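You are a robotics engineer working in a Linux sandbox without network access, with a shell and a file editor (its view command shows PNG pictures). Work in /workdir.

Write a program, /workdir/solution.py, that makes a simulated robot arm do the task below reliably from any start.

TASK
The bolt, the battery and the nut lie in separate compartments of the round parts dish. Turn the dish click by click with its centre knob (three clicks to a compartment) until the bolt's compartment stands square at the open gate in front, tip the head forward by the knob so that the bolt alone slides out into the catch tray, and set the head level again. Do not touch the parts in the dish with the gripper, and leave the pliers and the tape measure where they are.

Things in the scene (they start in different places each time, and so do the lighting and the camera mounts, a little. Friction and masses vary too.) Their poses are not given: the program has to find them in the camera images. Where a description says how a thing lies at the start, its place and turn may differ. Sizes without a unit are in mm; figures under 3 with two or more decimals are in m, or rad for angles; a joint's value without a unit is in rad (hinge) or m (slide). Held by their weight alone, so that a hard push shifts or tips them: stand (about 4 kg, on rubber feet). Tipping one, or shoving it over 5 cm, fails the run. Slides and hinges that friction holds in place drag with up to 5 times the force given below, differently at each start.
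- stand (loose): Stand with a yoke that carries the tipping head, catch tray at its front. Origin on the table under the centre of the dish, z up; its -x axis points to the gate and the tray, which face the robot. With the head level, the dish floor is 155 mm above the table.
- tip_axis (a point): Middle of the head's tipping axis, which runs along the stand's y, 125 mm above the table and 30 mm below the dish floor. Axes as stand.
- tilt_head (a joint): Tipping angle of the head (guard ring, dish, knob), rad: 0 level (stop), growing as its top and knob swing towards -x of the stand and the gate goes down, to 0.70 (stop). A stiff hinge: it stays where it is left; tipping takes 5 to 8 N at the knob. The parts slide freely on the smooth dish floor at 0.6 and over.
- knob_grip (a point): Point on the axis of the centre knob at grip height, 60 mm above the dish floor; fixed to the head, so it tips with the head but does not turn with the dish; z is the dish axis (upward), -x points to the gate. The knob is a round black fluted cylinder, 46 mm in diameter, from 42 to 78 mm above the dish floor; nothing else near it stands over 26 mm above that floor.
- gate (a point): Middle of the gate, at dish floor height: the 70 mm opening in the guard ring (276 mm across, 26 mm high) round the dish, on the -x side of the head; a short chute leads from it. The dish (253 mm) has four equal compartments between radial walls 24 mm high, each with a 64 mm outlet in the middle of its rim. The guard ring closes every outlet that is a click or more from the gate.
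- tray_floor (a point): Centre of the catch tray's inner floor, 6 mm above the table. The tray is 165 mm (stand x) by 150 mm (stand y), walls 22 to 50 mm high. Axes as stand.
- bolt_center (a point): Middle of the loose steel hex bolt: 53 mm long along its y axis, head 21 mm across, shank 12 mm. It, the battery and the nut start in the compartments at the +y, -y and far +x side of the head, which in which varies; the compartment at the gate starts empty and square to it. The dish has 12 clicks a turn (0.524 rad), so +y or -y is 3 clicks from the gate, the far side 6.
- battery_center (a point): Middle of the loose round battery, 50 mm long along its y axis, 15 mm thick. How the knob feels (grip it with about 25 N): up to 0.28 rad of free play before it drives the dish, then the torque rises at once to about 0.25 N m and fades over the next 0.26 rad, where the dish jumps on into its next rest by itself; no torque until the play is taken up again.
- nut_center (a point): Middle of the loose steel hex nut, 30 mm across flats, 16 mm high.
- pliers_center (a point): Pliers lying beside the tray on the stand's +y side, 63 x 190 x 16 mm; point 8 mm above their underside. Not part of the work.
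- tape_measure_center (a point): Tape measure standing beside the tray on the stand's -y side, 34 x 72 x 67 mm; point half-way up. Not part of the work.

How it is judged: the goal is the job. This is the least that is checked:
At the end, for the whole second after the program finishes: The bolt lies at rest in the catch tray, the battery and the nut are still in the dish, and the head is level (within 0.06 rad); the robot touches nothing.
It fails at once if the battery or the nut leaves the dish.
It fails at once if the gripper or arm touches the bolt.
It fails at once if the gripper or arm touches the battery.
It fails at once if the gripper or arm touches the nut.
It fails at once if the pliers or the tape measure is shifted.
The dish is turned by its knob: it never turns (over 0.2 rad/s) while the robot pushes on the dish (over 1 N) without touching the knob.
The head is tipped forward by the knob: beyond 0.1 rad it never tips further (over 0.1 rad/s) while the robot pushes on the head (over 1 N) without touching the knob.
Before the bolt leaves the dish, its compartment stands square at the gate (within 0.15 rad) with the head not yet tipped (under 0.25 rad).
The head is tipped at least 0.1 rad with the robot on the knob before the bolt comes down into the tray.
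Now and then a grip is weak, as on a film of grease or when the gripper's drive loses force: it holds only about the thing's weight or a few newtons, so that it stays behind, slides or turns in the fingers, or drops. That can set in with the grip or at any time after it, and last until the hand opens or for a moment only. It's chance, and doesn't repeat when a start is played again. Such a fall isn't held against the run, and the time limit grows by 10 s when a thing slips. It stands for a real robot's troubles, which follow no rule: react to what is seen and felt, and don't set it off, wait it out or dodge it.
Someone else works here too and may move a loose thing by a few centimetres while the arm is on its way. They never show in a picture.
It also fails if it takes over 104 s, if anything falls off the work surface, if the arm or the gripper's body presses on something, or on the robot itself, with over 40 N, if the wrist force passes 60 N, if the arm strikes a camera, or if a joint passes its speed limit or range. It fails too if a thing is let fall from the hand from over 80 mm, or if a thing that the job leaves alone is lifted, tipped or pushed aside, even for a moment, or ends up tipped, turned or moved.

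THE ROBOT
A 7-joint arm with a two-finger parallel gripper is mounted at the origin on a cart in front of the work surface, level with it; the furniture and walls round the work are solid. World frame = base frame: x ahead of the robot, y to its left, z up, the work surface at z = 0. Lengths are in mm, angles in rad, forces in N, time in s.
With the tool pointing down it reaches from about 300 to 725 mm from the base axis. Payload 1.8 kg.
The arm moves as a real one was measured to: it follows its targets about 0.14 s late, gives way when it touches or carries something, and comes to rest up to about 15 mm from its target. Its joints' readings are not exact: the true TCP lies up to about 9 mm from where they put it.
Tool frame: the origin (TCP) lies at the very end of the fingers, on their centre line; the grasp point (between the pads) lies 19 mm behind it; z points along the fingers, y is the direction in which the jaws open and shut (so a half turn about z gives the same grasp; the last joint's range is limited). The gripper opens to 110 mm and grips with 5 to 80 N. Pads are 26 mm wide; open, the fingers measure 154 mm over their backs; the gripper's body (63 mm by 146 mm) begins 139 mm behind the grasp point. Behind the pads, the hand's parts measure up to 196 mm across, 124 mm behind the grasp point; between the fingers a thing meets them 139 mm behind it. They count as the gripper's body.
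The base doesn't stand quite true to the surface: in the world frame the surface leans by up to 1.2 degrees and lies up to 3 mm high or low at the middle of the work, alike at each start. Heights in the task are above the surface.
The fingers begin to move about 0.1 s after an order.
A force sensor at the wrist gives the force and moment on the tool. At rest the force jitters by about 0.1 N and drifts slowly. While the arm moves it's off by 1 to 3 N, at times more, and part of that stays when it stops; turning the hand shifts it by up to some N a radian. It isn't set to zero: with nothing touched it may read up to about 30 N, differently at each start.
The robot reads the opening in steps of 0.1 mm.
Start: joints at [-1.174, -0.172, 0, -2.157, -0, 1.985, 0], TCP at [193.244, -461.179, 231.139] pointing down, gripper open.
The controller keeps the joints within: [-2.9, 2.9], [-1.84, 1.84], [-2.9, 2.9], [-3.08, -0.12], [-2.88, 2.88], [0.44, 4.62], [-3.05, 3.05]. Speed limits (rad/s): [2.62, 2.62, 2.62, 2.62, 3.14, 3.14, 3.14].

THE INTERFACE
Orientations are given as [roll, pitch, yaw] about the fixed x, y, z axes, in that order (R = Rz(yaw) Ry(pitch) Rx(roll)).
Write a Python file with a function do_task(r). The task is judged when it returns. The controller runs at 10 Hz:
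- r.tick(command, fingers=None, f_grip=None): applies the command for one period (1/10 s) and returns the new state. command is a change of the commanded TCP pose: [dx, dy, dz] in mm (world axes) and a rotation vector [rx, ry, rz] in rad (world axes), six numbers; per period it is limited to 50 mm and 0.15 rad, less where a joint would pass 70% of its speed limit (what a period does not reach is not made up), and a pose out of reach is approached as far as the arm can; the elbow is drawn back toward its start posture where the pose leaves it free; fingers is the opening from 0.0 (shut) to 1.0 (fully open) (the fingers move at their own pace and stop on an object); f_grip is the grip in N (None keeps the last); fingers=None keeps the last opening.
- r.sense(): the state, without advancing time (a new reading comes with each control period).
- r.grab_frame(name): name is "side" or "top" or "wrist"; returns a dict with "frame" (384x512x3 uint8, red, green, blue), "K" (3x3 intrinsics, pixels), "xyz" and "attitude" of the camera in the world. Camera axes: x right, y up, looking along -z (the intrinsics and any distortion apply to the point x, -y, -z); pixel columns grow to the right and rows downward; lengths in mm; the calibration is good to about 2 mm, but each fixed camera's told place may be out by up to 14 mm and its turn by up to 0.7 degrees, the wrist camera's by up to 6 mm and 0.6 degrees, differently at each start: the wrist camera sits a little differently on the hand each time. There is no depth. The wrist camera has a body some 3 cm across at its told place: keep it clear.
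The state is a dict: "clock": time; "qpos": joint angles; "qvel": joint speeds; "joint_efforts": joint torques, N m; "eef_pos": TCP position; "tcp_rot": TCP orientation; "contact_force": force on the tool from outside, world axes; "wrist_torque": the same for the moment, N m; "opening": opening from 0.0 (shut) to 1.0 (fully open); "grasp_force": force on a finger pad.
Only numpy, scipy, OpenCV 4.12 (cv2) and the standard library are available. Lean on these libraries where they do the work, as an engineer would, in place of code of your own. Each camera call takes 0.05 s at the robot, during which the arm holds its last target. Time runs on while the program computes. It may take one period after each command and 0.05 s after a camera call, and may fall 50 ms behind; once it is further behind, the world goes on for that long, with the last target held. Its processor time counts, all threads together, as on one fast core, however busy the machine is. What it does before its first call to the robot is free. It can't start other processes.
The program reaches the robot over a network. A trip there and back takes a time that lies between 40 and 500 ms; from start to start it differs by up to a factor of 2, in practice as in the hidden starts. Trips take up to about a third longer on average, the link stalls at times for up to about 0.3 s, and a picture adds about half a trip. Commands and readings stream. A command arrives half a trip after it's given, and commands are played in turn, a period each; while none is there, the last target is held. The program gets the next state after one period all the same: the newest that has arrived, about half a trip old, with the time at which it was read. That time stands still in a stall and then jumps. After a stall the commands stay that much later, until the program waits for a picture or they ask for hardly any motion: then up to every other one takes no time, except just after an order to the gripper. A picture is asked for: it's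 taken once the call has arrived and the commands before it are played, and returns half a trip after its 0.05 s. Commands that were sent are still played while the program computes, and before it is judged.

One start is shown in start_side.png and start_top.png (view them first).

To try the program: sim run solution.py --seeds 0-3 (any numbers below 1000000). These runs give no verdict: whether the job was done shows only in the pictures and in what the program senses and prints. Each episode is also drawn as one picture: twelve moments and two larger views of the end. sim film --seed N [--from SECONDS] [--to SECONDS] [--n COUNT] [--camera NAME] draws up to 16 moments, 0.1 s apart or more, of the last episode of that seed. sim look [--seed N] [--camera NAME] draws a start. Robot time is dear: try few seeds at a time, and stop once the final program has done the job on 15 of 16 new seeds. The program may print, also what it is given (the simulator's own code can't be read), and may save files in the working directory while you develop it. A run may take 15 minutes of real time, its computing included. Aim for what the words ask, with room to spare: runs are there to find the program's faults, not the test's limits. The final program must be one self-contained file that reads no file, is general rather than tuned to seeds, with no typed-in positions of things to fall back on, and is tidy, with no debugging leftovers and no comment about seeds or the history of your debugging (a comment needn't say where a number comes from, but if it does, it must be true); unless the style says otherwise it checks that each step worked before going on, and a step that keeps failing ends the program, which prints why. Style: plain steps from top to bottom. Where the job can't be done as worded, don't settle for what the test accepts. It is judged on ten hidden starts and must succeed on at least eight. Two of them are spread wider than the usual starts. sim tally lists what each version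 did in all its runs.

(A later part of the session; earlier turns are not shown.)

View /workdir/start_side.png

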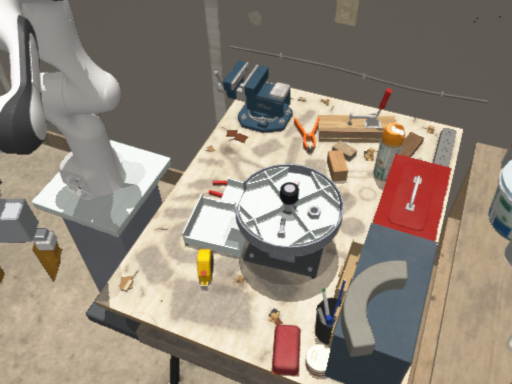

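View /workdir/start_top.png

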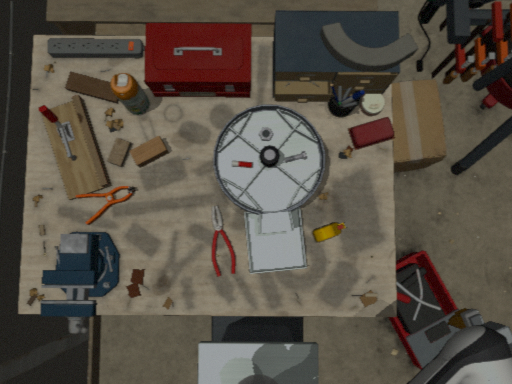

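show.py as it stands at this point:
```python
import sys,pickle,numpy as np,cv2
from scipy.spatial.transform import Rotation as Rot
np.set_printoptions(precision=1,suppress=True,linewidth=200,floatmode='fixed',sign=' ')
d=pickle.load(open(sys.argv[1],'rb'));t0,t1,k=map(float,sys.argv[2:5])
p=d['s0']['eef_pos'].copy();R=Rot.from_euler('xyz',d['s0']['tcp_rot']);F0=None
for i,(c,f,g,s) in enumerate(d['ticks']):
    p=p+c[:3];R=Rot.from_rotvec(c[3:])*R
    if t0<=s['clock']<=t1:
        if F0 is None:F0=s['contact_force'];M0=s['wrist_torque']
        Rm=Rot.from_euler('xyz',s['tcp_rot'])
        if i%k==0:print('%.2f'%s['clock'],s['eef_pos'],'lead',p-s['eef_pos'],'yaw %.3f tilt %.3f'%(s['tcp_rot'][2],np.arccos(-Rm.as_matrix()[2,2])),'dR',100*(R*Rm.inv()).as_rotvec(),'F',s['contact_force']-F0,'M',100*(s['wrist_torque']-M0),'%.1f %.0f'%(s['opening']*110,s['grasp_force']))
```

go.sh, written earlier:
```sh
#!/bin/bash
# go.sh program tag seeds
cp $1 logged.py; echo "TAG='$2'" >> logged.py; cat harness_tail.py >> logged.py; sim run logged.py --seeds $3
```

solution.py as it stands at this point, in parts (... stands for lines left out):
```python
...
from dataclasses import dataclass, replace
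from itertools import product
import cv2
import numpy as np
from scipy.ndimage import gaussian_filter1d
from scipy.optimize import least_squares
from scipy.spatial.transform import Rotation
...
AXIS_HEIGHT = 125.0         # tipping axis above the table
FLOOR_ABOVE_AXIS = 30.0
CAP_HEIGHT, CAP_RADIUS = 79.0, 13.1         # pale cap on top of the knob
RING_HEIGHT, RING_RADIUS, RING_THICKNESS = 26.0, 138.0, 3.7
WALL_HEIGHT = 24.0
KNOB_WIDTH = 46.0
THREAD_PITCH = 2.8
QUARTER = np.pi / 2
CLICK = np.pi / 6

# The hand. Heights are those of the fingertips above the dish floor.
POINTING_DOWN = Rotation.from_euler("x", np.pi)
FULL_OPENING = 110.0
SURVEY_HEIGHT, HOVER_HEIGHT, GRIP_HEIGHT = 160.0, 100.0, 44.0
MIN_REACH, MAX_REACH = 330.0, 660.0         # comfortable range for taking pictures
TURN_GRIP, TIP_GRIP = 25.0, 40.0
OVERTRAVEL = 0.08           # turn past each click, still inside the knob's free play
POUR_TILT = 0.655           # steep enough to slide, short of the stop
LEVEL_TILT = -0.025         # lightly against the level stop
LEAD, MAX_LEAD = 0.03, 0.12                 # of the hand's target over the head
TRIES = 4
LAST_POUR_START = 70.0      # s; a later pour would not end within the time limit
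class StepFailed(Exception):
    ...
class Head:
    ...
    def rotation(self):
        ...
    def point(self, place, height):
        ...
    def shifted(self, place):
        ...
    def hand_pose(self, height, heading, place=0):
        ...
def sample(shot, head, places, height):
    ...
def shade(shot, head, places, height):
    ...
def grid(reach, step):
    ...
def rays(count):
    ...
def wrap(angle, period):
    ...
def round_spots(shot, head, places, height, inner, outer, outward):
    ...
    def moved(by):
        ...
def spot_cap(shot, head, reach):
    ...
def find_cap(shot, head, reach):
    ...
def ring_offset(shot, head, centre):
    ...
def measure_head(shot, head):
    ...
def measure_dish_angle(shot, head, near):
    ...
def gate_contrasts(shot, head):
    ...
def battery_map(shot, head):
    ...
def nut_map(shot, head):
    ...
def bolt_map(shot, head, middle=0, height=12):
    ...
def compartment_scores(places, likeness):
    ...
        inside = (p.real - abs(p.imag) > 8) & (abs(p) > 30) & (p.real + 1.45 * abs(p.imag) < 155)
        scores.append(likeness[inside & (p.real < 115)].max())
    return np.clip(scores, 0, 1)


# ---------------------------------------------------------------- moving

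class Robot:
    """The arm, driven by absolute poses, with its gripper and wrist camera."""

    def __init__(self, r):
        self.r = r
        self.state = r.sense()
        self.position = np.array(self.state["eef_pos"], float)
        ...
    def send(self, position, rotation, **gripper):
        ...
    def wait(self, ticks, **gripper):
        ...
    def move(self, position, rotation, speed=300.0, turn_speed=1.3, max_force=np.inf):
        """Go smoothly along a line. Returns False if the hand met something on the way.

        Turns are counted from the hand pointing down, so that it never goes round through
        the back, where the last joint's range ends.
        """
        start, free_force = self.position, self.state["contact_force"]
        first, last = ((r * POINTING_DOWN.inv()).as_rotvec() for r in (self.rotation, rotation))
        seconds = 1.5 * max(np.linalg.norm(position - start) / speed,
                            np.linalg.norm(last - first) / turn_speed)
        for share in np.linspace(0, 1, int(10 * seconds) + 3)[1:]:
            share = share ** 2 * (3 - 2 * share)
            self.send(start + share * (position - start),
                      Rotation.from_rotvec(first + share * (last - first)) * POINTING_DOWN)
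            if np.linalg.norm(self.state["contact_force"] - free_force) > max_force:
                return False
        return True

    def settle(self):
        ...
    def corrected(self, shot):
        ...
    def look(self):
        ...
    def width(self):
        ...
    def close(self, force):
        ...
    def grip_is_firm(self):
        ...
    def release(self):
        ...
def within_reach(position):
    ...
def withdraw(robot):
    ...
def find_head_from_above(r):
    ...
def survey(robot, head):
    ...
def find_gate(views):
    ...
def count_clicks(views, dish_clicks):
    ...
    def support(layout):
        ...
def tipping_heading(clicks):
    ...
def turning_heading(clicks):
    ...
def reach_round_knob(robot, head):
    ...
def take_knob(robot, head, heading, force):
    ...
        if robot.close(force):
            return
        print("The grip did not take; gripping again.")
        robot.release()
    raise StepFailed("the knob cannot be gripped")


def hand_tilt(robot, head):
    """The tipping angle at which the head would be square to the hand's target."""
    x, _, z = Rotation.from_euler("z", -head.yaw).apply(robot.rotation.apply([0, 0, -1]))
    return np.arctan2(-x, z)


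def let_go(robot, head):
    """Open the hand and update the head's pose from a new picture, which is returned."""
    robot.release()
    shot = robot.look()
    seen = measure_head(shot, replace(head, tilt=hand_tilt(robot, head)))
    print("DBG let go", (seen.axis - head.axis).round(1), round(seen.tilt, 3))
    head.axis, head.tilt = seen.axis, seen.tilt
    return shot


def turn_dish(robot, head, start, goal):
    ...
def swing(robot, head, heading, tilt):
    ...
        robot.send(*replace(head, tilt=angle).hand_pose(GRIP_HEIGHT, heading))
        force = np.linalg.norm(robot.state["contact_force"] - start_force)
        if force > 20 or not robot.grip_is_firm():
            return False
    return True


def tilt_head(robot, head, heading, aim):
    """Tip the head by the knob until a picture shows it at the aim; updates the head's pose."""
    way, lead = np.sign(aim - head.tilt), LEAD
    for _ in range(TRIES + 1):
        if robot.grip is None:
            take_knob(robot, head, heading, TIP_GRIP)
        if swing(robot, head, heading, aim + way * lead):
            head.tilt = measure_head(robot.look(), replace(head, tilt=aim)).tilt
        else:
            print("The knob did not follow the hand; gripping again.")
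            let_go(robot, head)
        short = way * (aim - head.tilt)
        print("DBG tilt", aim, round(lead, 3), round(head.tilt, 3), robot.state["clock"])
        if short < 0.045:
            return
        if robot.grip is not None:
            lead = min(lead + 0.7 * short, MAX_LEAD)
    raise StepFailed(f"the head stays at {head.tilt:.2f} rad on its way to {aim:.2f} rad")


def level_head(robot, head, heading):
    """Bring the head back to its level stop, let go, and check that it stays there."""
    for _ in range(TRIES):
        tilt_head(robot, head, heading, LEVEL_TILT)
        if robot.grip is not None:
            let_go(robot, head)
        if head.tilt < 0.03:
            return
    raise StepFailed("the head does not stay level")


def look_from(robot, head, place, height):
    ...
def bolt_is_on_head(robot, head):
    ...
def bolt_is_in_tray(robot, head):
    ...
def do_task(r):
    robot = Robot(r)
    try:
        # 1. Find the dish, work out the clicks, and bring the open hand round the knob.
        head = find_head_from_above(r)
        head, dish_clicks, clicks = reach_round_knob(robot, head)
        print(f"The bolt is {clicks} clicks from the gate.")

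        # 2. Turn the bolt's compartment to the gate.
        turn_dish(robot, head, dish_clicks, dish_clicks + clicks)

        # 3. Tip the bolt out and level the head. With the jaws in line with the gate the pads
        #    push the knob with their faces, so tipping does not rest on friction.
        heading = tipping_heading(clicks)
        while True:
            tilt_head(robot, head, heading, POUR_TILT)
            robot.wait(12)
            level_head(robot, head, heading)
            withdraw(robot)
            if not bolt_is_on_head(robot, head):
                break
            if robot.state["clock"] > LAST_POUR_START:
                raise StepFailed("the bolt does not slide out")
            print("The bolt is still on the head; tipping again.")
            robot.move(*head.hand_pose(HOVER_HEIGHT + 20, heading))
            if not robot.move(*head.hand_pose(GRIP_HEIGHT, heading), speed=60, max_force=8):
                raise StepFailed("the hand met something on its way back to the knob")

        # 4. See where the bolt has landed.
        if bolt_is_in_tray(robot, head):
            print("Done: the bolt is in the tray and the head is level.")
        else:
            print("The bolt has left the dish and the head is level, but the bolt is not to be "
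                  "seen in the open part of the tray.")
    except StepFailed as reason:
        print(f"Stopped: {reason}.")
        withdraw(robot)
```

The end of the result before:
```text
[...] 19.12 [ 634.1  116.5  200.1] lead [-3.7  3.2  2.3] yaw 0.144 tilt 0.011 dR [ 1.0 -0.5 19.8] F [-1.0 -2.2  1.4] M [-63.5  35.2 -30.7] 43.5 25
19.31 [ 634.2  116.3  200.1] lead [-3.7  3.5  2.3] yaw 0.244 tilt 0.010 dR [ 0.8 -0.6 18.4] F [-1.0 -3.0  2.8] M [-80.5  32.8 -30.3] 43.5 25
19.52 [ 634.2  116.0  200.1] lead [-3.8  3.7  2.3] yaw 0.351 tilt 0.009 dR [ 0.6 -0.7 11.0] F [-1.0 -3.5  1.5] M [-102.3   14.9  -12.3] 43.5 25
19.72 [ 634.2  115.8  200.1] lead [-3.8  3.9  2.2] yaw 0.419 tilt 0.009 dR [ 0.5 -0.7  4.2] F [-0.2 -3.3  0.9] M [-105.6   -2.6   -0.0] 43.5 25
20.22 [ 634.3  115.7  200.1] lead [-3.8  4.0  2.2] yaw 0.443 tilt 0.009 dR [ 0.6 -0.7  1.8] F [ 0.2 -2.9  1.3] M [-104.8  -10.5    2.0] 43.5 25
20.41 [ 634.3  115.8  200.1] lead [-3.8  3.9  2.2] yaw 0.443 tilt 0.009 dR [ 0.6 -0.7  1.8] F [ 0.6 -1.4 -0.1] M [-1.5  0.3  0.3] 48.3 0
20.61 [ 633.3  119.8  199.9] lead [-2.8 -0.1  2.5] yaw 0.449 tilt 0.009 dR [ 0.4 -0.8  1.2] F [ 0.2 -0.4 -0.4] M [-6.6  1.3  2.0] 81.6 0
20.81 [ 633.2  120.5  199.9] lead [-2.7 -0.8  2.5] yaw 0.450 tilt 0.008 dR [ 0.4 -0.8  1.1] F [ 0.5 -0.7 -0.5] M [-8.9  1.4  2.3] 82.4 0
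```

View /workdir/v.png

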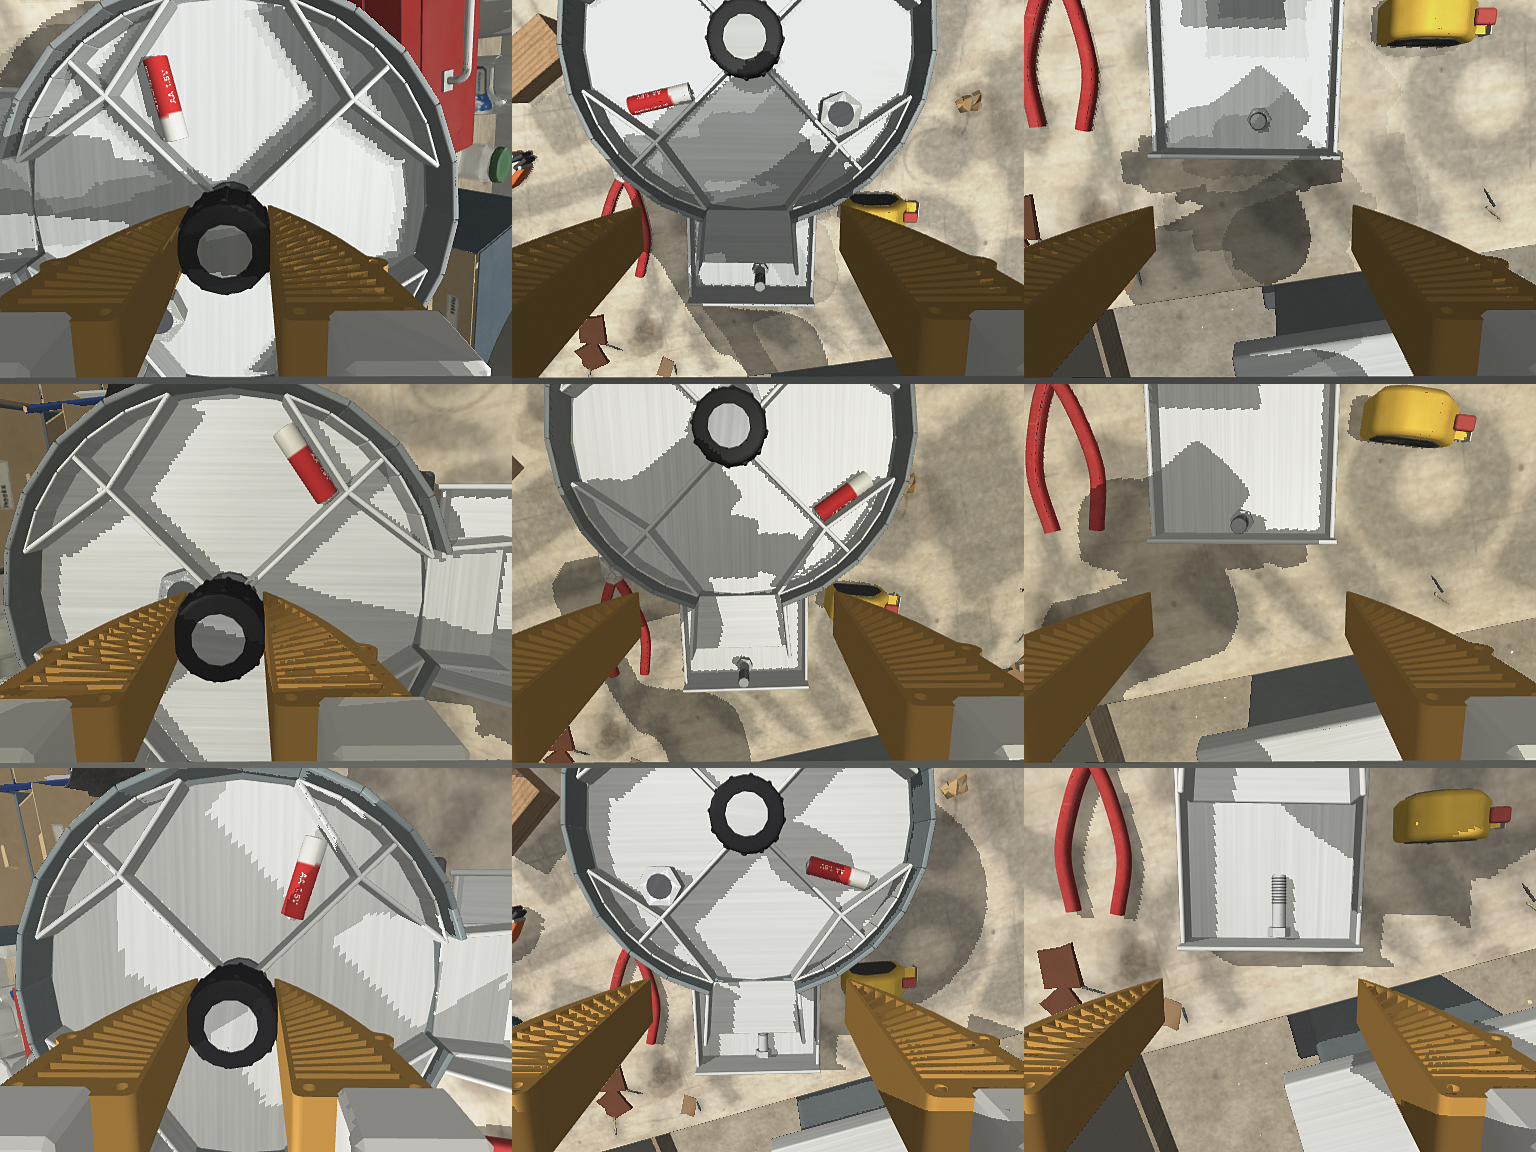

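```bash
cd /workdir; sim film --seed 10 --from 29.6 --to 31.1 --n 16 --camera side; python3 show.py data/run_d_156_794.pkl 27 32 3 | cut -c1-100
```

```text
picture: /workdir/pics/part_1_10.png
27.12 [ 629.1    4.9  198.1] lead [-1.9 -1.5  2.4] yaw -1.793 tilt 0.010 dR [ 0.5 -1.0  1.3] F [ 0.2
27.42 [ 629.1    4.9  198.1] lead [-2.5 -0.2  1.6] yaw -1.793 tilt 0.009 dR [ 0.1 -2.7  1.3] F [ 0.0
27.73 [ 629.3    5.0  198.1] lead [-6.6  0.4  1.4] yaw -1.793 tilt 0.004 dR [-1.1 -7.3  1.3] F [-0.7
28.02 [ 627.6    5.5  198.1] lead [-8.7  0.8  1.0] yaw -1.787 tilt 0.043 dR [-2.0 -8.2  0.7] F [ 0.7
28.32 [ 624.0    6.3  198.1] lead [-9.0  0.8  0.5] yaw -1.774 tilt 0.097 dR [-2.1 -8.2 -0.7] F [ 1.2
28.61 [ 620.6    7.0  197.8] lead [-9.4  0.9 -0.1] yaw -1.771 tilt 0.148 dR [-2.2 -8.4 -0.9] F [ 1.2
28.92 [ 617.1    7.7  197.3] lead [-9.7  1.0 -0.7] yaw -1.771 tilt 0.201 dR [-2.2 -8.6 -0.9] F [ 0.8
29.15 [ 614.4    8.3  196.8] lead [-10.7   1.2  -1.4] yaw -1.772 tilt 0.243 dR [-2.3 -9.8 -0.9] F [ 
29.52 [ 610.0    9.3  195.8] lead [-9.9  1.0 -1.8] yaw -1.772 tilt 0.310 dR [-1.9 -8.5 -0.8] F [ 0.1
29.82 [ 607.4    9.9  194.9] lead [-10.9   1.1  -2.6] yaw -1.773 tilt 0.365 dR [-1.8 -8.4 -0.7] F [-
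30.09 [ 604.2   10.7  193.8] lead [-11.2   1.1  -3.3] yaw -1.773 tilt 0.414 dR [-1.7 -8.9 -0.7] F [-
30.43 [ 600.3   11.6  192.1] lead [-10.6   0.9  -3.7] yaw -1.774 tilt 0.477 dR [-1.4 -8.1 -0.6] F [-
30.69 [ 597.2   12.2  190.6] lead [-10.8   1.0  -4.3] yaw -1.775 tilt 0.527 dR [-1.4 -8.5 -0.5] F [-
31.02 [ 593.4   13.1  188.4] lead [-10.2   0.8  -4.5] yaw -1.775 tilt 0.591 dR [-1.0 -7.6 -0.5] F [-
31.32 [ 590.1   13.9  186.1] lead [-7.9  0.2 -3.1] yaw -1.775 tilt 0.647 dR [-0.2 -3.9 -0.5] F [-2.0
```

View /workdir/pics/part_1_10.png

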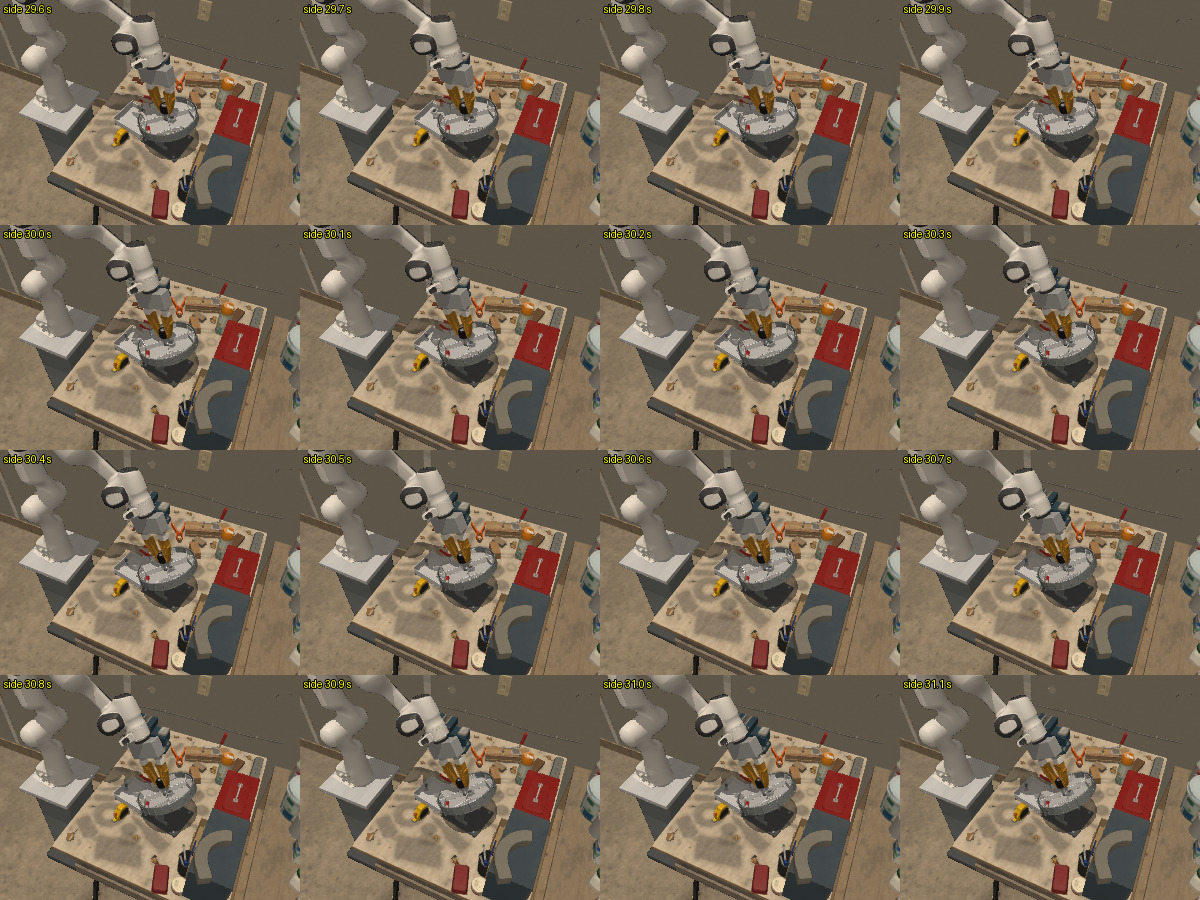

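```bash
cd /workdir; python3 - <<'E'
import cv2,numpy as np
im=cv2.imread('pics/part_1_10.png');t=[cv2.resize(im[r*225+85:r*225+160,c*300+105:c*300+205],None,fx=4,fy=4,interpolation=cv2.INTER_CUBIC) for r in range(4) for c in range(4)]
cv2.imwrite('v.png',np.vstack([np.hstack(t[i:i+4]) for i in range(0,16,4)]))
E
sim film --seed 10 --from 29.6 --to 31.1 --n 16 --camera wrist
```

View /workdir/v.png

```text
picture: /workdir/pics/part_2_10.png
```

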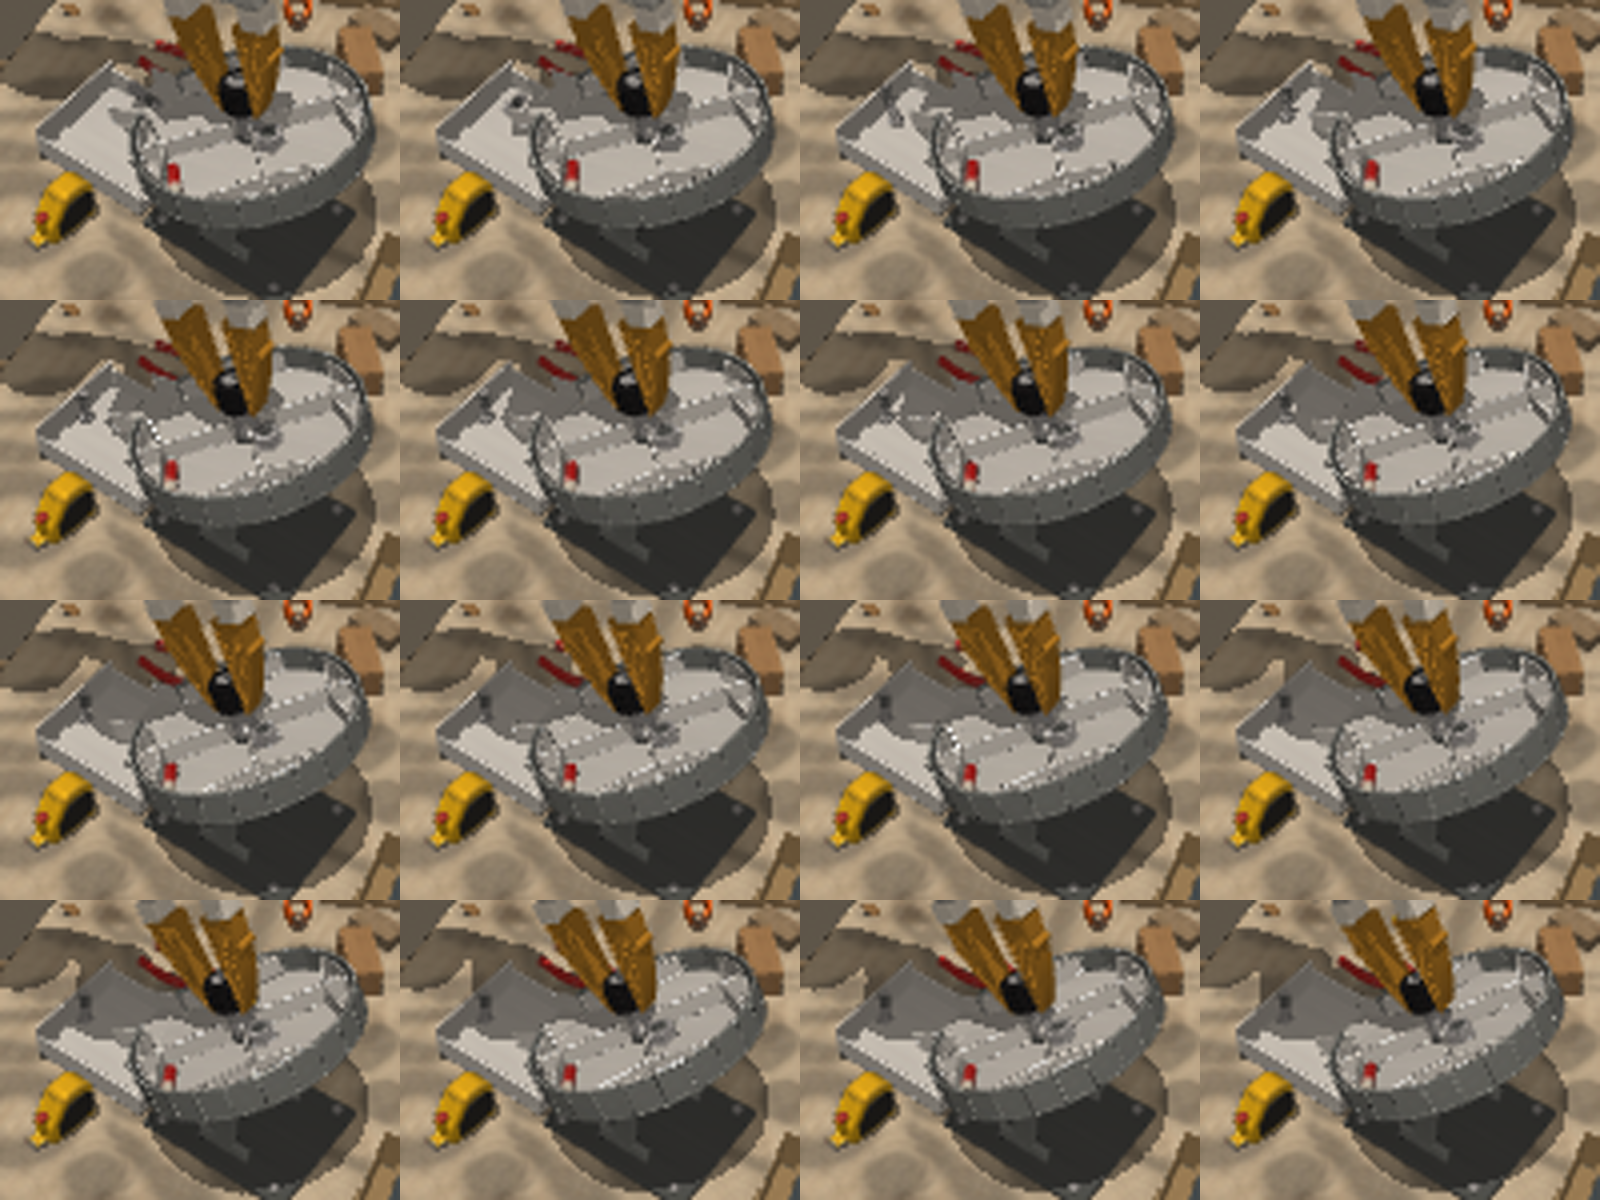

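```bash
cd /workdir; python3 - <<'E'
s=open('solution.py').read()
def between(a,b,new):
    global s
    i=s.index(a);j=s.index(b,i);s=s[:i]+new+s[j:]
def rep(a,b):
    global s
    assert s.count(a)==1,a
    s=s.replace(a,b)
rep("160.0, 100.0, 44.0","160.0, 100.0, 47.0")
rep("TRIES = 4\n","""# Tipping briskly gets the chute low before the bolt leaves it; from high up the bolt dives
# and can come to stand on its head.
POUR_SPEED, LEVEL_SPEED = 0.7, 0.3          # rad/s
TRIES = 4
""")
rep('''        for share in np.linspace(0, 1, int(10 * seconds) + 3)[1:]:
            share = share ** 2 * (3 - 2 * share)
''','''        for share in ease(seconds):
''')
rep('''        seconds = 1.5 * max(np.linalg.norm(position - start) / speed,
                            np.linalg.norm(last - first) / turn_speed)''','''        seconds = max(np.linalg.norm(position - start) / speed,
                      np.linalg.norm(last - first) / turn_speed)''')
rep("class Robot:",'''def ease(seconds):
    """Share of the way at each tick of a smooth move that takes these seconds at top speed."""
    time = np.linspace(0, 1, int(15 * seconds) + 3)[1:]
    return time ** 2 * (3 - 2 * time)


class Robot:''')
between("def hand_tilt","def let_go",'''def hand_tilt(rotation, head):
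    """The tipping angle at which the head would be square to a hand turned like this."""
    x, _, z = Rotation.from_euler("z", -head.yaw).apply(rotation.apply([0, 0, -1]))
    return np.arctan2(-x, z)


''')
rep("tilt=hand_tilt(robot, head)))\n    print","tilt=hand_tilt(robot.rotation, head)))\n    print")
between("def swing","def tilt_head",'''def swing(robot, head, heading, tilt, speed):
    """Carry the knob round the tipping axis.

    If the grip gives or the head jams, goes back to where that was felt and returns False.
    """
    def pose(angle):
        return replace(head, tilt=angle).hand_pose(GRIP_HEIGHT, heading)

    start, start_force = hand_tilt(robot.rotation, head), robot.state["contact_force"]
    for share in ease(abs(tilt - start) / speed):
        robot.send(*pose(start + share * (tilt - start)))
        force = np.linalg.norm(robot.state["contact_force"] - start_force)
        if force > 22 or not robot.grip_is_firm():
            robot.move(*pose(hand_tilt(Rotation.from_euler("xyz", robot.state["tcp_rot"]), head)))
            return False
    return True


''')
rep("def tilt_head(robot, head, heading, aim):","def tilt_head(robot, head, heading, aim, speed):")
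rep("aim + way * lead):","aim + way * lead, speed):")
rep("heading, LEVEL_TILT)","heading, LEVEL_TILT, LEVEL_SPEED)")
rep("heading, POUR_TILT)","heading, POUR_TILT, POUR_SPEED)")
rep('''but the bolt is not to be "
                  "seen in the open''','''but the bolt is not seen "
                  "lying in the open''')
open('solution.py','w').write(s)
E
./go.sh solution.py e 7,10,15,16,17,18 | grep -v 'DBG top\|DBG gate\|DBG hover\|drawn\|DBG click -*0.0'
```

```text
seed 7: ran (49.81 s, 0.94 s of it while the program computed)
  peaks (forces smoothed over 0.04 s; joint_speed as a share of its limit): {'wrist_N': 11.22, 'joint_speed': 0.41}
  printed:
    DBG survey [ 6.279e+02  6.570e+01 -4.000e-01 -2.000e+00] 0.05329914629476207 [-0.157 -0.157 -0.157]
    DBG parts [[1.0, 0.31, 0.13, 0.18], [0.0, 0.0, 0.0, 1.0], [0.65, 1.0, 0.21, 0.49]] 0.87078714
    DBG low (-0.1302959458083871+0.055640170440186626j)
    The bolt is 6 clicks from the gate.
    DBG let go [-0.5 -0.4  0. ] 0.002
    DBG turned 0.0
    DBG tilt 0.655 0.03 0.686 34.5333
    DBG tilt -0.025 0.03 0.001 40.2167
    DBG let go [-0.6  0.2  0.2] -0.001
    DBG on head 0.1957622
    DBG in tray 1.6158198
    Done: the bolt is in the tray and the head is level.
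    end 48.4 /workdir/data/run_e_128_428.pkl
seed 10: ran (44.82 s, 0.97 s of it while the program computed)
  peaks (forces smoothed over 0.04 s; joint_speed as a share of its limit): {'wrist_N': 10.29, 'joint_speed': 0.39}
  printed:
    DBG survey [629.8   5.2  -3.4  -2.9] 0.05481107398361473 [-0.209 -0.209 -0.209]
    DBG parts [[0.16, 0.17, 0.13, 1.0], [1.0, 0.0, 0.0, 0.0], [0.11, 1.0, 0.06, 0.37]] 0.8733406
    DBG low (-0.5028517849291173-0.7501626661576689j)
    The bolt is -3 clicks from the gate.
    DBG let go [-0.3  0.8  0. ] 0.002
    DBG turned 0.008726646259971327
    DBG tilt 0.655 0.03 0.657 29.15
    DBG tilt -0.025 0.03 0.001 34.9917
    DBG let go [-0.5 -0.1  0.2] -0.001
    DBG on head 0.27905783
    DBG in tray 1.4461995
    Done: the bolt is in the tray and the head is level.
    end 43.4 /workdir/data/run_e_156_794.pkl
seed 15: ran (45.41 s, 0.97 s of it while the program computed)
  peaks (forces smoothed over 0.04 s; joint_speed as a share of its limit): {'wrist_N': 11.01, 'joint_speed': 0.38}
  printed:
    DBG survey [621.5 -17.6  -5.4  -1.8] 0.10113438796423324 [-0.271 -0.271 -0.271]
    DBG parts [[0.32, 0.07, 0.11, 1.0], [0.0, 1.0, 0.0, 0.0], [0.69, 0.2, 0.02, 0.25]] 0.8916762
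    DBG low (-0.8917293580745697-0.16374722788044185j)
    The bolt is -3 clicks from the gate.
    DBG let go [0.3 0.4 0. ] 0.002
    DBG turned 2.220446049250313e-16
    DBG tilt 0.655 0.03 0.652 29.7833
    DBG tilt -0.025 0.03 0.001 35.475
    DBG let go [-0.6  0.3  0.2] -0.001
    DBG on head 0.13569975
    DBG in tray 2.378146
    Done: the bolt is in the tray and the head is level.
    end 44.0 /workdir/data/run_e_101_93.pkl
seed 16: ran (43.89 s, 0.98 s of it while the program computed)
  peaks (forces smoothed over 0.04 s; joint_speed as a share of its limit): {'wrist_N': 10.69, 'joint_speed': 0.41}
  printed:
    DBG survey [ 6.507e+02  3.700e+01  3.000e-01 -4.800e+00] 0.047283740282296094 [-0.096 -0.096 -0.096]
    DBG parts [[0.12, 0.88, 0.1, 0.33], [1.0, 0.0, 0.0, 0.0], [0.2, 0.49, 0.12, 1.0]] 0.7786381
    DBG low (-1.4498191503413183+0.06476914391166008j)
    The bolt is 3 clicks from the gate.
    DBG let go [ 0.4 -1.2  0. ] 0.002
    DBG turned 0.0
    DBG tilt 0.655 0.03 0.657 28.1167
    DBG tilt -0.025 0.03 0.001 33.8583
    DBG let go [-0.1  0.3  0.2] 0.004
    DBG on head 0.18255311
    DBG in tray 1.8507304
    Done: the bolt is in the tray and the head is level.
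    end 42.5 /workdir/data/run_e_264_66.pkl
seed 17: ran (46.98 s, 0.92 s of it while the program computed)
  peaks (forces smoothed over 0.04 s; joint_speed as a share of its limit): {'wrist_N': 10.31, 'joint_speed': 0.42}
  printed:
    DBG survey [6.594e+02 1.470e+01 5.000e-01 2.500e+00] 0.08210597123900243 [-0.087 -0.087 -0.087]
    DBG parts [[1.0, 0.11, 0.17, 0.38], [0.0, 1.0, 0.0, 0.0], [0.57, 0.15, 0.07, 1.0]] 0.82955
    DBG low (-1.6156408909012847-1.254310119206249j)
    The bolt is -6 clicks from the gate.
    DBG let go [1.2 2.7 0. ] -0.003
    DBG turned 0.008726646259971549
    DBG tilt 0.655 0.03 0.652 31.8667
    DBG tilt -0.025 0.03 -0.003 37.5667
    DBG let go [-0.7  0.2  0.2] -0.005
    DBG on head 0.17986393
    DBG in tray 2.1117842
    Done: the bolt is in the tray and the head is level.
    end 45.6 /workdir/data/run_e_598_81.pkl
seed 18: ran (49.21 s, 0.92 s of it while the program computed)
  peaks (forces smoothed over 0.04 s; joint_speed as a share of its limit): {'wrist_N': 10.71, 'joint_speed': 0.43}
  printed:
    DBG survey [627.9  52.9   1.7  -4.9] 0.10483457819361774 [-0.253 -0.253 -0.253]
    DBG parts [[1.0, 0.23, 0.1, 0.18], [0.0, 1.0, 0.0, 0.0], [0.23, 0.39, 0.06, 1.0]] 0.8966408
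    DBG low (-0.37868826749751655-1.0016431442660683j)
    The bolt is -6 clicks from the gate.
    DBG let go [0.2 2.2 0. ] -0.003
    DBG turned 0.0
    DBG tilt 0.655 0.03 0.652 33.4833
    DBG tilt -0.025 0.03 -0.003 39.2083
    DBG let go [-0.6  0.1  0.2] -0.005
    DBG on head 0.16292447
    DBG in tray 1.6855433
    Done: the bolt is in the tray and the head is level.
    end 47.8 /workdir/data/run_e_255_425.pkl
6 run
```

```bash
cd /workdir; cat > inj.py <<'E'

_clean=do_task
def do_task(r):
    global POUR_TILT
    class W:
        weak=False;done=set();prev=0;n=0
        def sense(s):return r.sense()
        def grab_frame(s,n):
            f=dict(r.grab_frame(n));s.n+=1
            if MODE=='shift' and s.n<=4: f['xyz']=f['xyz']+np.array([25,-30,0])
            return f
        def tick(s,c,fingers=None,f_grip=None):
            global POUR_TILT
            st=r.sense();t=np.arccos(-Rotation.from_euler('xyz',st['tcp_rot']).as_matrix()[2,2])
            if MODE=='weak':
                if t>.05 and 'f' not in s.done: s.done.add('f');f_grip=5;print('inject fwd',st['clock'])
                if t>.62: s.done.add('top')
                if 'top' in s.done and t<.45 and 'b' not in s.done: s.done.add('b');f_grip=5;print('inject back',st['clock'])
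            if MODE=='shift' and t>.06: s.done.add('t')
            if MODE=='shift' and 't' in s.done and fingers==1.0: POUR_TILT=.655
            return r.tick(c,fingers=fingers,f_grip=f_grip)
    if MODE=='shift':POUR_TILT=.09
    _clean(W())
E
(cat solution.py; echo "MODE='weak'"; cat inj.py) > inj_weak.py; (cat solution.py; echo "MODE='shift'"; cat inj.py) > inj_shift.py
./go.sh inj_weak.py f 19,20 | grep -v 'DBG gate\|DBG click -*0.0'; ./go.sh inj_shift.py f 21 | grep -v 'DBG gate\|DBG click -*0.0'
```

```text
seed 19: ran (53.98 s, 0.97 s of it while the program computed)
  peaks (forces smoothed over 0.04 s; joint_speed as a share of its limit): {'wrist_N': 9.68, 'joint_speed': 0.42}
  printed:
    DBG top [621.45728445  85.2858164  125.        ] 0.7864603
    DBG survey [ 6.173e+02  7.230e+01 -2.200e+00 -5.000e-01] 0.10654190354047444 [-0.271 -0.271 -0.271]
    DBG parts [[0.13, 0.95, 0.16, 0.3], [1.0, 0.0, 0.0, 0.0], [0.22, 0.34, 0.36, 1.0]] 0.79578066
    DBG hover (-1.035984964465919+0.1373947315932256j)
    DBG low (-1.865846640465691+0.02650802641613553j)
    The bolt is 3 clicks from the gate.
    DBG let go [ 1.  -2.1  0. ] -0.003
    DBG turned 0.0
    inject fwd 27.725
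    The knob did not follow the hand; gripping again.
    DBG let go [ 1.1 -0.3  0.3] 0.227
    DBG tilt 0.655 0.03 0.227 29.325
    DBG tilt 0.655 0.03 0.66 33.7917
    inject back 37.1917
    The knob did not follow the hand; gripping again.
    DBG let go [ 1.  -0.3  0.5] 0.42
    DBG tilt -0.025 0.03 0.42 38.6917
    DBG tilt -0.025 0.03 -0.003 44.4417
    DBG let go [-2.   1.2  0.3] -0.001
    DBG on head 0.25033483
    DBG in tray 1.6342857
    Done: the bolt is in the tray and the head is level.
    end 52.6 /workdir/data/run_f_196_494.pkl
seed 20: ran (53.08 s, 1.0 s of it while the program computed)
  peaks (forces smoothed over 0.04 s; joint_speed as a share of its limit): {'wrist_N': 10.72, 'joint_speed': 0.44}
  printed:
    DBG top [629.27765933  40.62970062 125.        ] 1.1842089
    DBG survey [ 6.368e+02  5.450e+01  6.000e-01 -1.800e+00] 0.08495940784939648 [0.017 0.017 0.017]
    DBG parts [[0.12, 0.16, 0.13, 1.0], [1.0, 0.0, 0.0, 0.0], [0.91, 0.48, 0.08, 0.41]] 0.8728378
    DBG hover (-0.43365155906410247-0.40631363703242557j)
    DBG low (-1.0193811083558237-0.5845408607862894j)
    The bolt is -3 clicks from the gate.
    DBG let go [0.2 0.6 0. ] 0.002
    DBG turned 2.220446049250313e-16
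    inject fwd 27.2917
    The knob did not follow the hand; gripping again.
    DBG let go [1.5 0.  1. ] 0.312
    DBG tilt 0.655 0.03 0.312 29.1083
    DBG tilt 0.655 0.03 0.666 33.1917
    inject back 36.8167
    The knob did not follow the hand; gripping again.
    DBG let go [ 0.5 -0.   0.4] 0.37
    DBG tilt -0.025 0.03 0.37 38.5
    DBG tilt -0.025 0.03 0.001 43.3333
    DBG let go [-2.  -0.6  0.3] 0.004
    DBG on head 0.13746598
    DBG in tray 0.242998
    The bolt has left the dish and the head is level, but the bolt is not seen lying in the open part of the tray.
    end 51.7 /workdir/data/run_f_510_111.pkl
seed 19 drawn, picture: /workdir/pics/film_32_19.png
seed 20 drawn, picture: /workdir/pics/film_32_20.png
2 run
seed 21: ran (82.36 s, 1.66 s of it while the program computed)
  peaks (forces smoothed over 0.04 s; joint_speed as a share of its limit): {'wrist_N': 12.84, 'joint_speed': 0.39}
  printed:
    DBG top [655.52241315 -70.31347241 125.        ] 0.7139099
    DBG survey [648.  -79.    2.1   1.7] 0.022100294124015818 [-0.236 -0.244 -0.244]
    DBG parts [[1.0, 0.32, 0.3, 0.12], [0.0, 0.0, 0.0, 1.0], [0.48, 0.68, 0.36, 0.15]] 0.6975875
    DBG hover (-31.608935221626865+24.206341498315254j)
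    The knob is not where it was seen; looking again.
    DBG survey [623.2 -48.8   2.2   1.6] 0.08353249872504875 [-0.244 -0.236 -0.244]
    DBG parts [[1.0, 0.26, 0.2, 0.1], [0.0, 0.0, 0.0, 1.0], [0.4, 1.0, 0.08, 0.14]] 0.7962179
    DBG hover (0.6600749861412557+0.36274920263730176j)
    DBG low (0.9871353388108236+0.7815675909811012j)
    The bolt is 6 clicks from the gate.
    DBG let go [-1.4 -2.3  0. ] 0.006
    DBG turned 0.0
    DBG tilt 0.09 0.03 0.096 48.7167
    DBG tilt -0.025 0.03 0.006 51.6
    DBG let go [-0.3  0.4  0.2] 0.004
    DBG on head 2.0693653
    The bolt is still on the head; tipping again.
    DBG tilt 0.655 0.03 0.652 66.4917
    DBG tilt -0.025 0.03 0.006 72.3
    DBG let go [-0.2  0.2  0.2] 0.004
    DBG on head 0.32272863
    DBG in tray 1.4160384
    Done: the bolt is in the tray and the head is level.
    end 81.0 /workdir/data/run_f_298_278.pkl
seed 21 drawn, picture: /workdir/pics/film_33_21.png
1 run
```

View /workdir/pics/film_32_20.png

```bash
cd /workdir; python3 show.py data/run_f_510_111.pkl 26.8 30.5 1 | cut -c1-200
```

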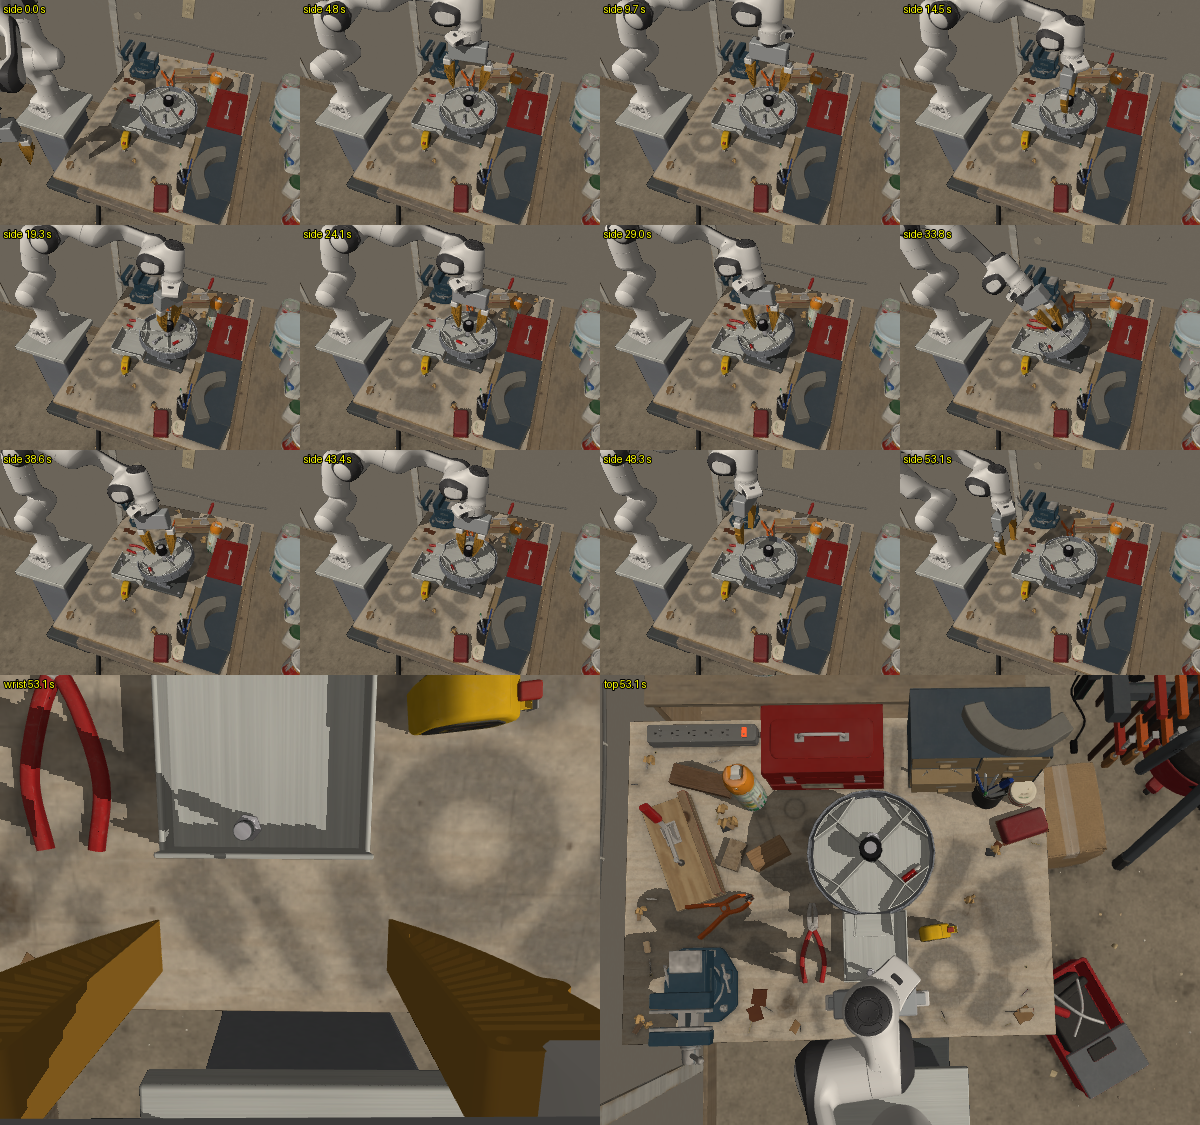

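```text
26.81 [ 636.3   54.0  201.1] lead [-3.2 -0.5  1.5] yaw -1.567 tilt 0.009 dR [ 0.4 -3.9  1.4] F [ 0.0  0.0  0.0] M [ 0.0  0.0  0.0] 43.2 40
26.91 [ 636.4   54.1  201.1] lead [-5.9 -0.6  1.4] yaw -1.567 tilt 0.008 dR [ 0.4 -7.2  1.4] F [-0.7 -0.4  0.5] M [-15.2  28.6  -1.0] 43.2 40
26.96 [ 636.4   54.1  201.1] lead [-9.3 -0.7  1.1] yaw -1.567 tilt 0.008 dR [  0.5 -11.5   1.4] F [-1.6 -0.5  1.5] M [-20.6  66.4  -0.4] 43.2 40
27.11 [ 636.5   54.1  201.1] lead [-13.3  -0.8   0.6] yaw -1.567 tilt 0.008 dR [  0.3 -15.2   1.4] F [ 0.4 -0.5  2.6] M [-28.7 128.8   0.7] 43.2 40
27.21 [ 635.9   54.2  201.2] lead [-17.1  -1.0  -0.3] yaw -1.567 tilt 0.029 dR [  0.1 -18.9   1.4] F [-0.8 -0.7  3.7] M [-35.5 168.8   0.2] 43.2 40
27.29 [ 634.6   54.2  201.2] lead [-20.3  -1.0  -1.5] yaw -1.567 tilt 0.053 dR [ -0.0 -22.6   1.3] F [-1.4 -2.2  3.8] M [-32.3 217.3  -0.9] 43.2 40
27.41 [ 631.5   54.1  201.1] lead [-21.9  -1.1  -2.9] yaw -1.563 tilt 0.100 dR [ -0.2 -24.3   0.9] F [-3.3 -0.8  5.5] M [-31.6 251.6  -3.2] 43.2 40
27.51 [ 628.0   54.1  200.9] lead [-23.0  -1.1  -4.5] yaw -1.557 tilt 0.152 dR [ -0.2 -25.5   0.3] F [-3.4  0.1  6.0] M [-30.0 268.4  -4.9] 43.3 40
27.57 [ 628.5   54.2  200.4] lead [-27.8  -1.3  -6.0] yaw -1.553 tilt 0.200 dR [ -0.1 -26.8  -0.2] F [-1.3  0.2  0.9] M [-18.6 107.0  -6.0] 45.5 5
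27.71 [ 630.7   54.5  198.6] lead [-28.0  -1.5  -3.5] yaw -1.547 tilt 0.306 dR [ -0.3 -13.5  -0.6] F [ 4.7  0.0 -0.5] M [ -7.8 -30.9  -7.8] 48.0 5
27.81 [ 632.7   54.9  197.5] lead [-25.2  -1.8  -0.7] yaw -1.545 tilt 0.386 dR [-0.6  1.2 -0.6] F [ 9.3 -0.1 -2.6] M [  -8.0 -126.6  -10.4] 50.0 5
27.90 [ 633.0   55.5  196.4] lead [-19.7  -2.4   2.3] yaw -1.544 tilt 0.449 dR [-1.0 15.4 -0.6] F [ 9.7  0.5 -0.8] M [  -2.0 -209.9  -11.0] 51.5 5
28.01 [ 628.5   56.4  196.9] lead [-10.4  -3.2   3.6] yaw -1.542 tilt 0.465 dR [-1.3 23.6 -0.9] F [10.9  0.8 -1.7] M [  17.3 -173.7    1.0] 50.3 5
28.11 [ 623.0   55.0  197.7] lead [-2.8 -1.7  3.5] yaw -1.545 tilt 0.428 dR [-0.8 22.7 -0.8] F [12.1  1.5 -3.9] M [  57.9 -167.1   18.4] 48.5 5
28.21 [ 616.1   52.9  198.8] lead [ 4.0  0.4  2.3] yaw -1.552 tilt 0.357 dR [ 0.1 15.6 -0.2] F [11.5  1.4 -7.0] M [  65.9 -131.9   18.2] 45.5 5
28.29 [ 614.6   52.2  199.4] lead [ 5.6  1.0  1.8] yaw -1.558 tilt 0.298 dR [ 0.5  9.8  0.5] F [ 6.7  2.2 -6.5] M [ 71.2 -58.7  16.1] 44.8 5
28.41 [ 614.1   52.2  198.6] lead [ 6.0  1.1  2.6] yaw -1.562 tilt 0.234 dR [ 0.8  3.4  0.8] F [ 1.4  1.6 -3.4] M [ 40.2  62.5   5.0] 45.7 5
28.50 [ 615.8   52.1  197.8] lead [ 4.4  1.2  3.3] yaw -1.563 tilt 0.214 dR [ 1.0  1.3  0.9] F [ 2.1  0.4 -2.5] M [ 19.4  18.2   0.4] 65.5 0
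28.61 [ 618.6   52.2  197.7] lead [ 1.6  1.0  3.5] yaw -1.563 tilt 0.210 dR [ 1.1  0.9  0.9] F [ 2.5  0.5 -2.0] M [16.0 16.6 -0.7] 80.7 0
28.71 [ 618.8   52.2  197.5] lead [ 1.3  1.0  3.7] yaw -1.563 tilt 0.209 dR [ 1.1  0.8  0.9] F [ 2.0  0.6 -1.9] M [17.4 20.9 -0.2] 82.3 0
28.81 [ 618.6   52.2  197.4] lead [ 1.5  1.1  3.8] yaw -1.563 tilt 0.208 dR [ 1.2  0.7  0.9] F [ 1.4  0.7 -2.0] M [ 18.0  22.2   0.3] 82.4 0
28.90 [ 618.5   52.2  197.4] lead [ 1.6  1.1  3.8] yaw -1.563 tilt 0.208 dR [ 1.2  0.7  0.9] F [ 1.5  0.7 -2.4] M [17.3 22.2 -0.6] 82.4 0
29.01 [ 618.5   52.2  197.3] lead [ 1.6  1.1  3.8] yaw -1.563 tilt 0.208 dR [ 1.2  0.7  0.9] F [ 1.5  0.5 -2.0] M [16.6 22.3 -0.7] 82.4 0
29.11 [ 618.5   52.2  197.3] lead [ 1.6  1.1  3.8] yaw -1.563 tilt 0.208 dR [ 1.2  0.7  0.9] F [ 1.6  0.7 -2.2] M [17.4 20.9 -0.3] 82.4 0
29.59 [ 618.5   52.2  197.3] lead [-0.1  1.0  3.5] yaw -1.563 tilt 0.208 dR [ 1.2 -2.2  1.0] F [ 1.3  0.7 -2.4] M [16.5 22.4 -0.6] 82.4 0
29.69 [ 618.5   52.2  197.3] lead [-3.4  1.0  2.9] yaw -1.563 tilt 0.208 dR [ 1.3 -7.6  1.0] F [ 1.3  0.5 -2.2] M [17.2 22.3 -0.8] 82.4 0
29.79 [ 619.3   52.3  197.6] lead [-6.0  0.9  2.4] yaw -1.563 tilt 0.210 dR [  1.3 -10.2   1.0] F [ 0.6  0.4 -1.9] M [15.0 32.2 -1.3] 82.4 0
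29.87 [ 623.4   53.0  197.9] lead [-10.1   0.2   2.1] yaw -1.562 tilt 0.226 dR [ 1.1 -8.6  0.9] F [ 2.0  0.8 -1.0] M [15.5 22.1 -0.6] 82.4 0
29.98 [ 629.1   54.3  196.1] lead [-15.8  -1.2   3.9] yaw -1.560 tilt 0.266 dR [ 0.5 -4.7  0.7] F [ 2.6 -0.4 -1.9] M [16.2 21.5 -0.0] 82.4 0
30.09 [ 626.3   54.8  192.1] lead [-13.0  -1.6   7.9] yaw -1.559 tilt 0.289 dR [ 0.1 -2.3  0.5] F [ 0.5  0.4 -2.9] M [ 13.3  43.0   0.5] 82.4 0
30.13 [ 624.1   54.7  191.1] lead [-10.8  -1.6   8.8] yaw -1.558 tilt 0.291 dR [ 0.1 -2.1  0.5] F [ 1.4  1.0 -2.5] M [13.8 46.8 -0.6] 82.4 0
30.13 [ 624.1   54.7  191.1] lead [-12.9  -1.7  10.4] yaw -1.558 tilt 0.291 dR [ 0.1 -2.1  0.5] F [ 1.4  1.0 -2.5] M [13.8 46.8 -0.6] 82.4 0
30.39 [ 618.7   54.5  193.3] lead [-9.5 -1.6  9.9] yaw -1.558 tilt 0.297 dR [-0.1 -1.5  0.4] F [ 1.4  0.4 -1.4] M [13.5 42.6 -0.8] 82.4 0
30.49 [ 618.9   54.5  194.3] lead [-10.6  -1.7  10.1] yaw -1.558 tilt 0.299 dR [-0.1 -1.4  0.4] F [ 1.6  0.4 -2.3] M [ 13.1  39.8   0.1] 82.4 0
```

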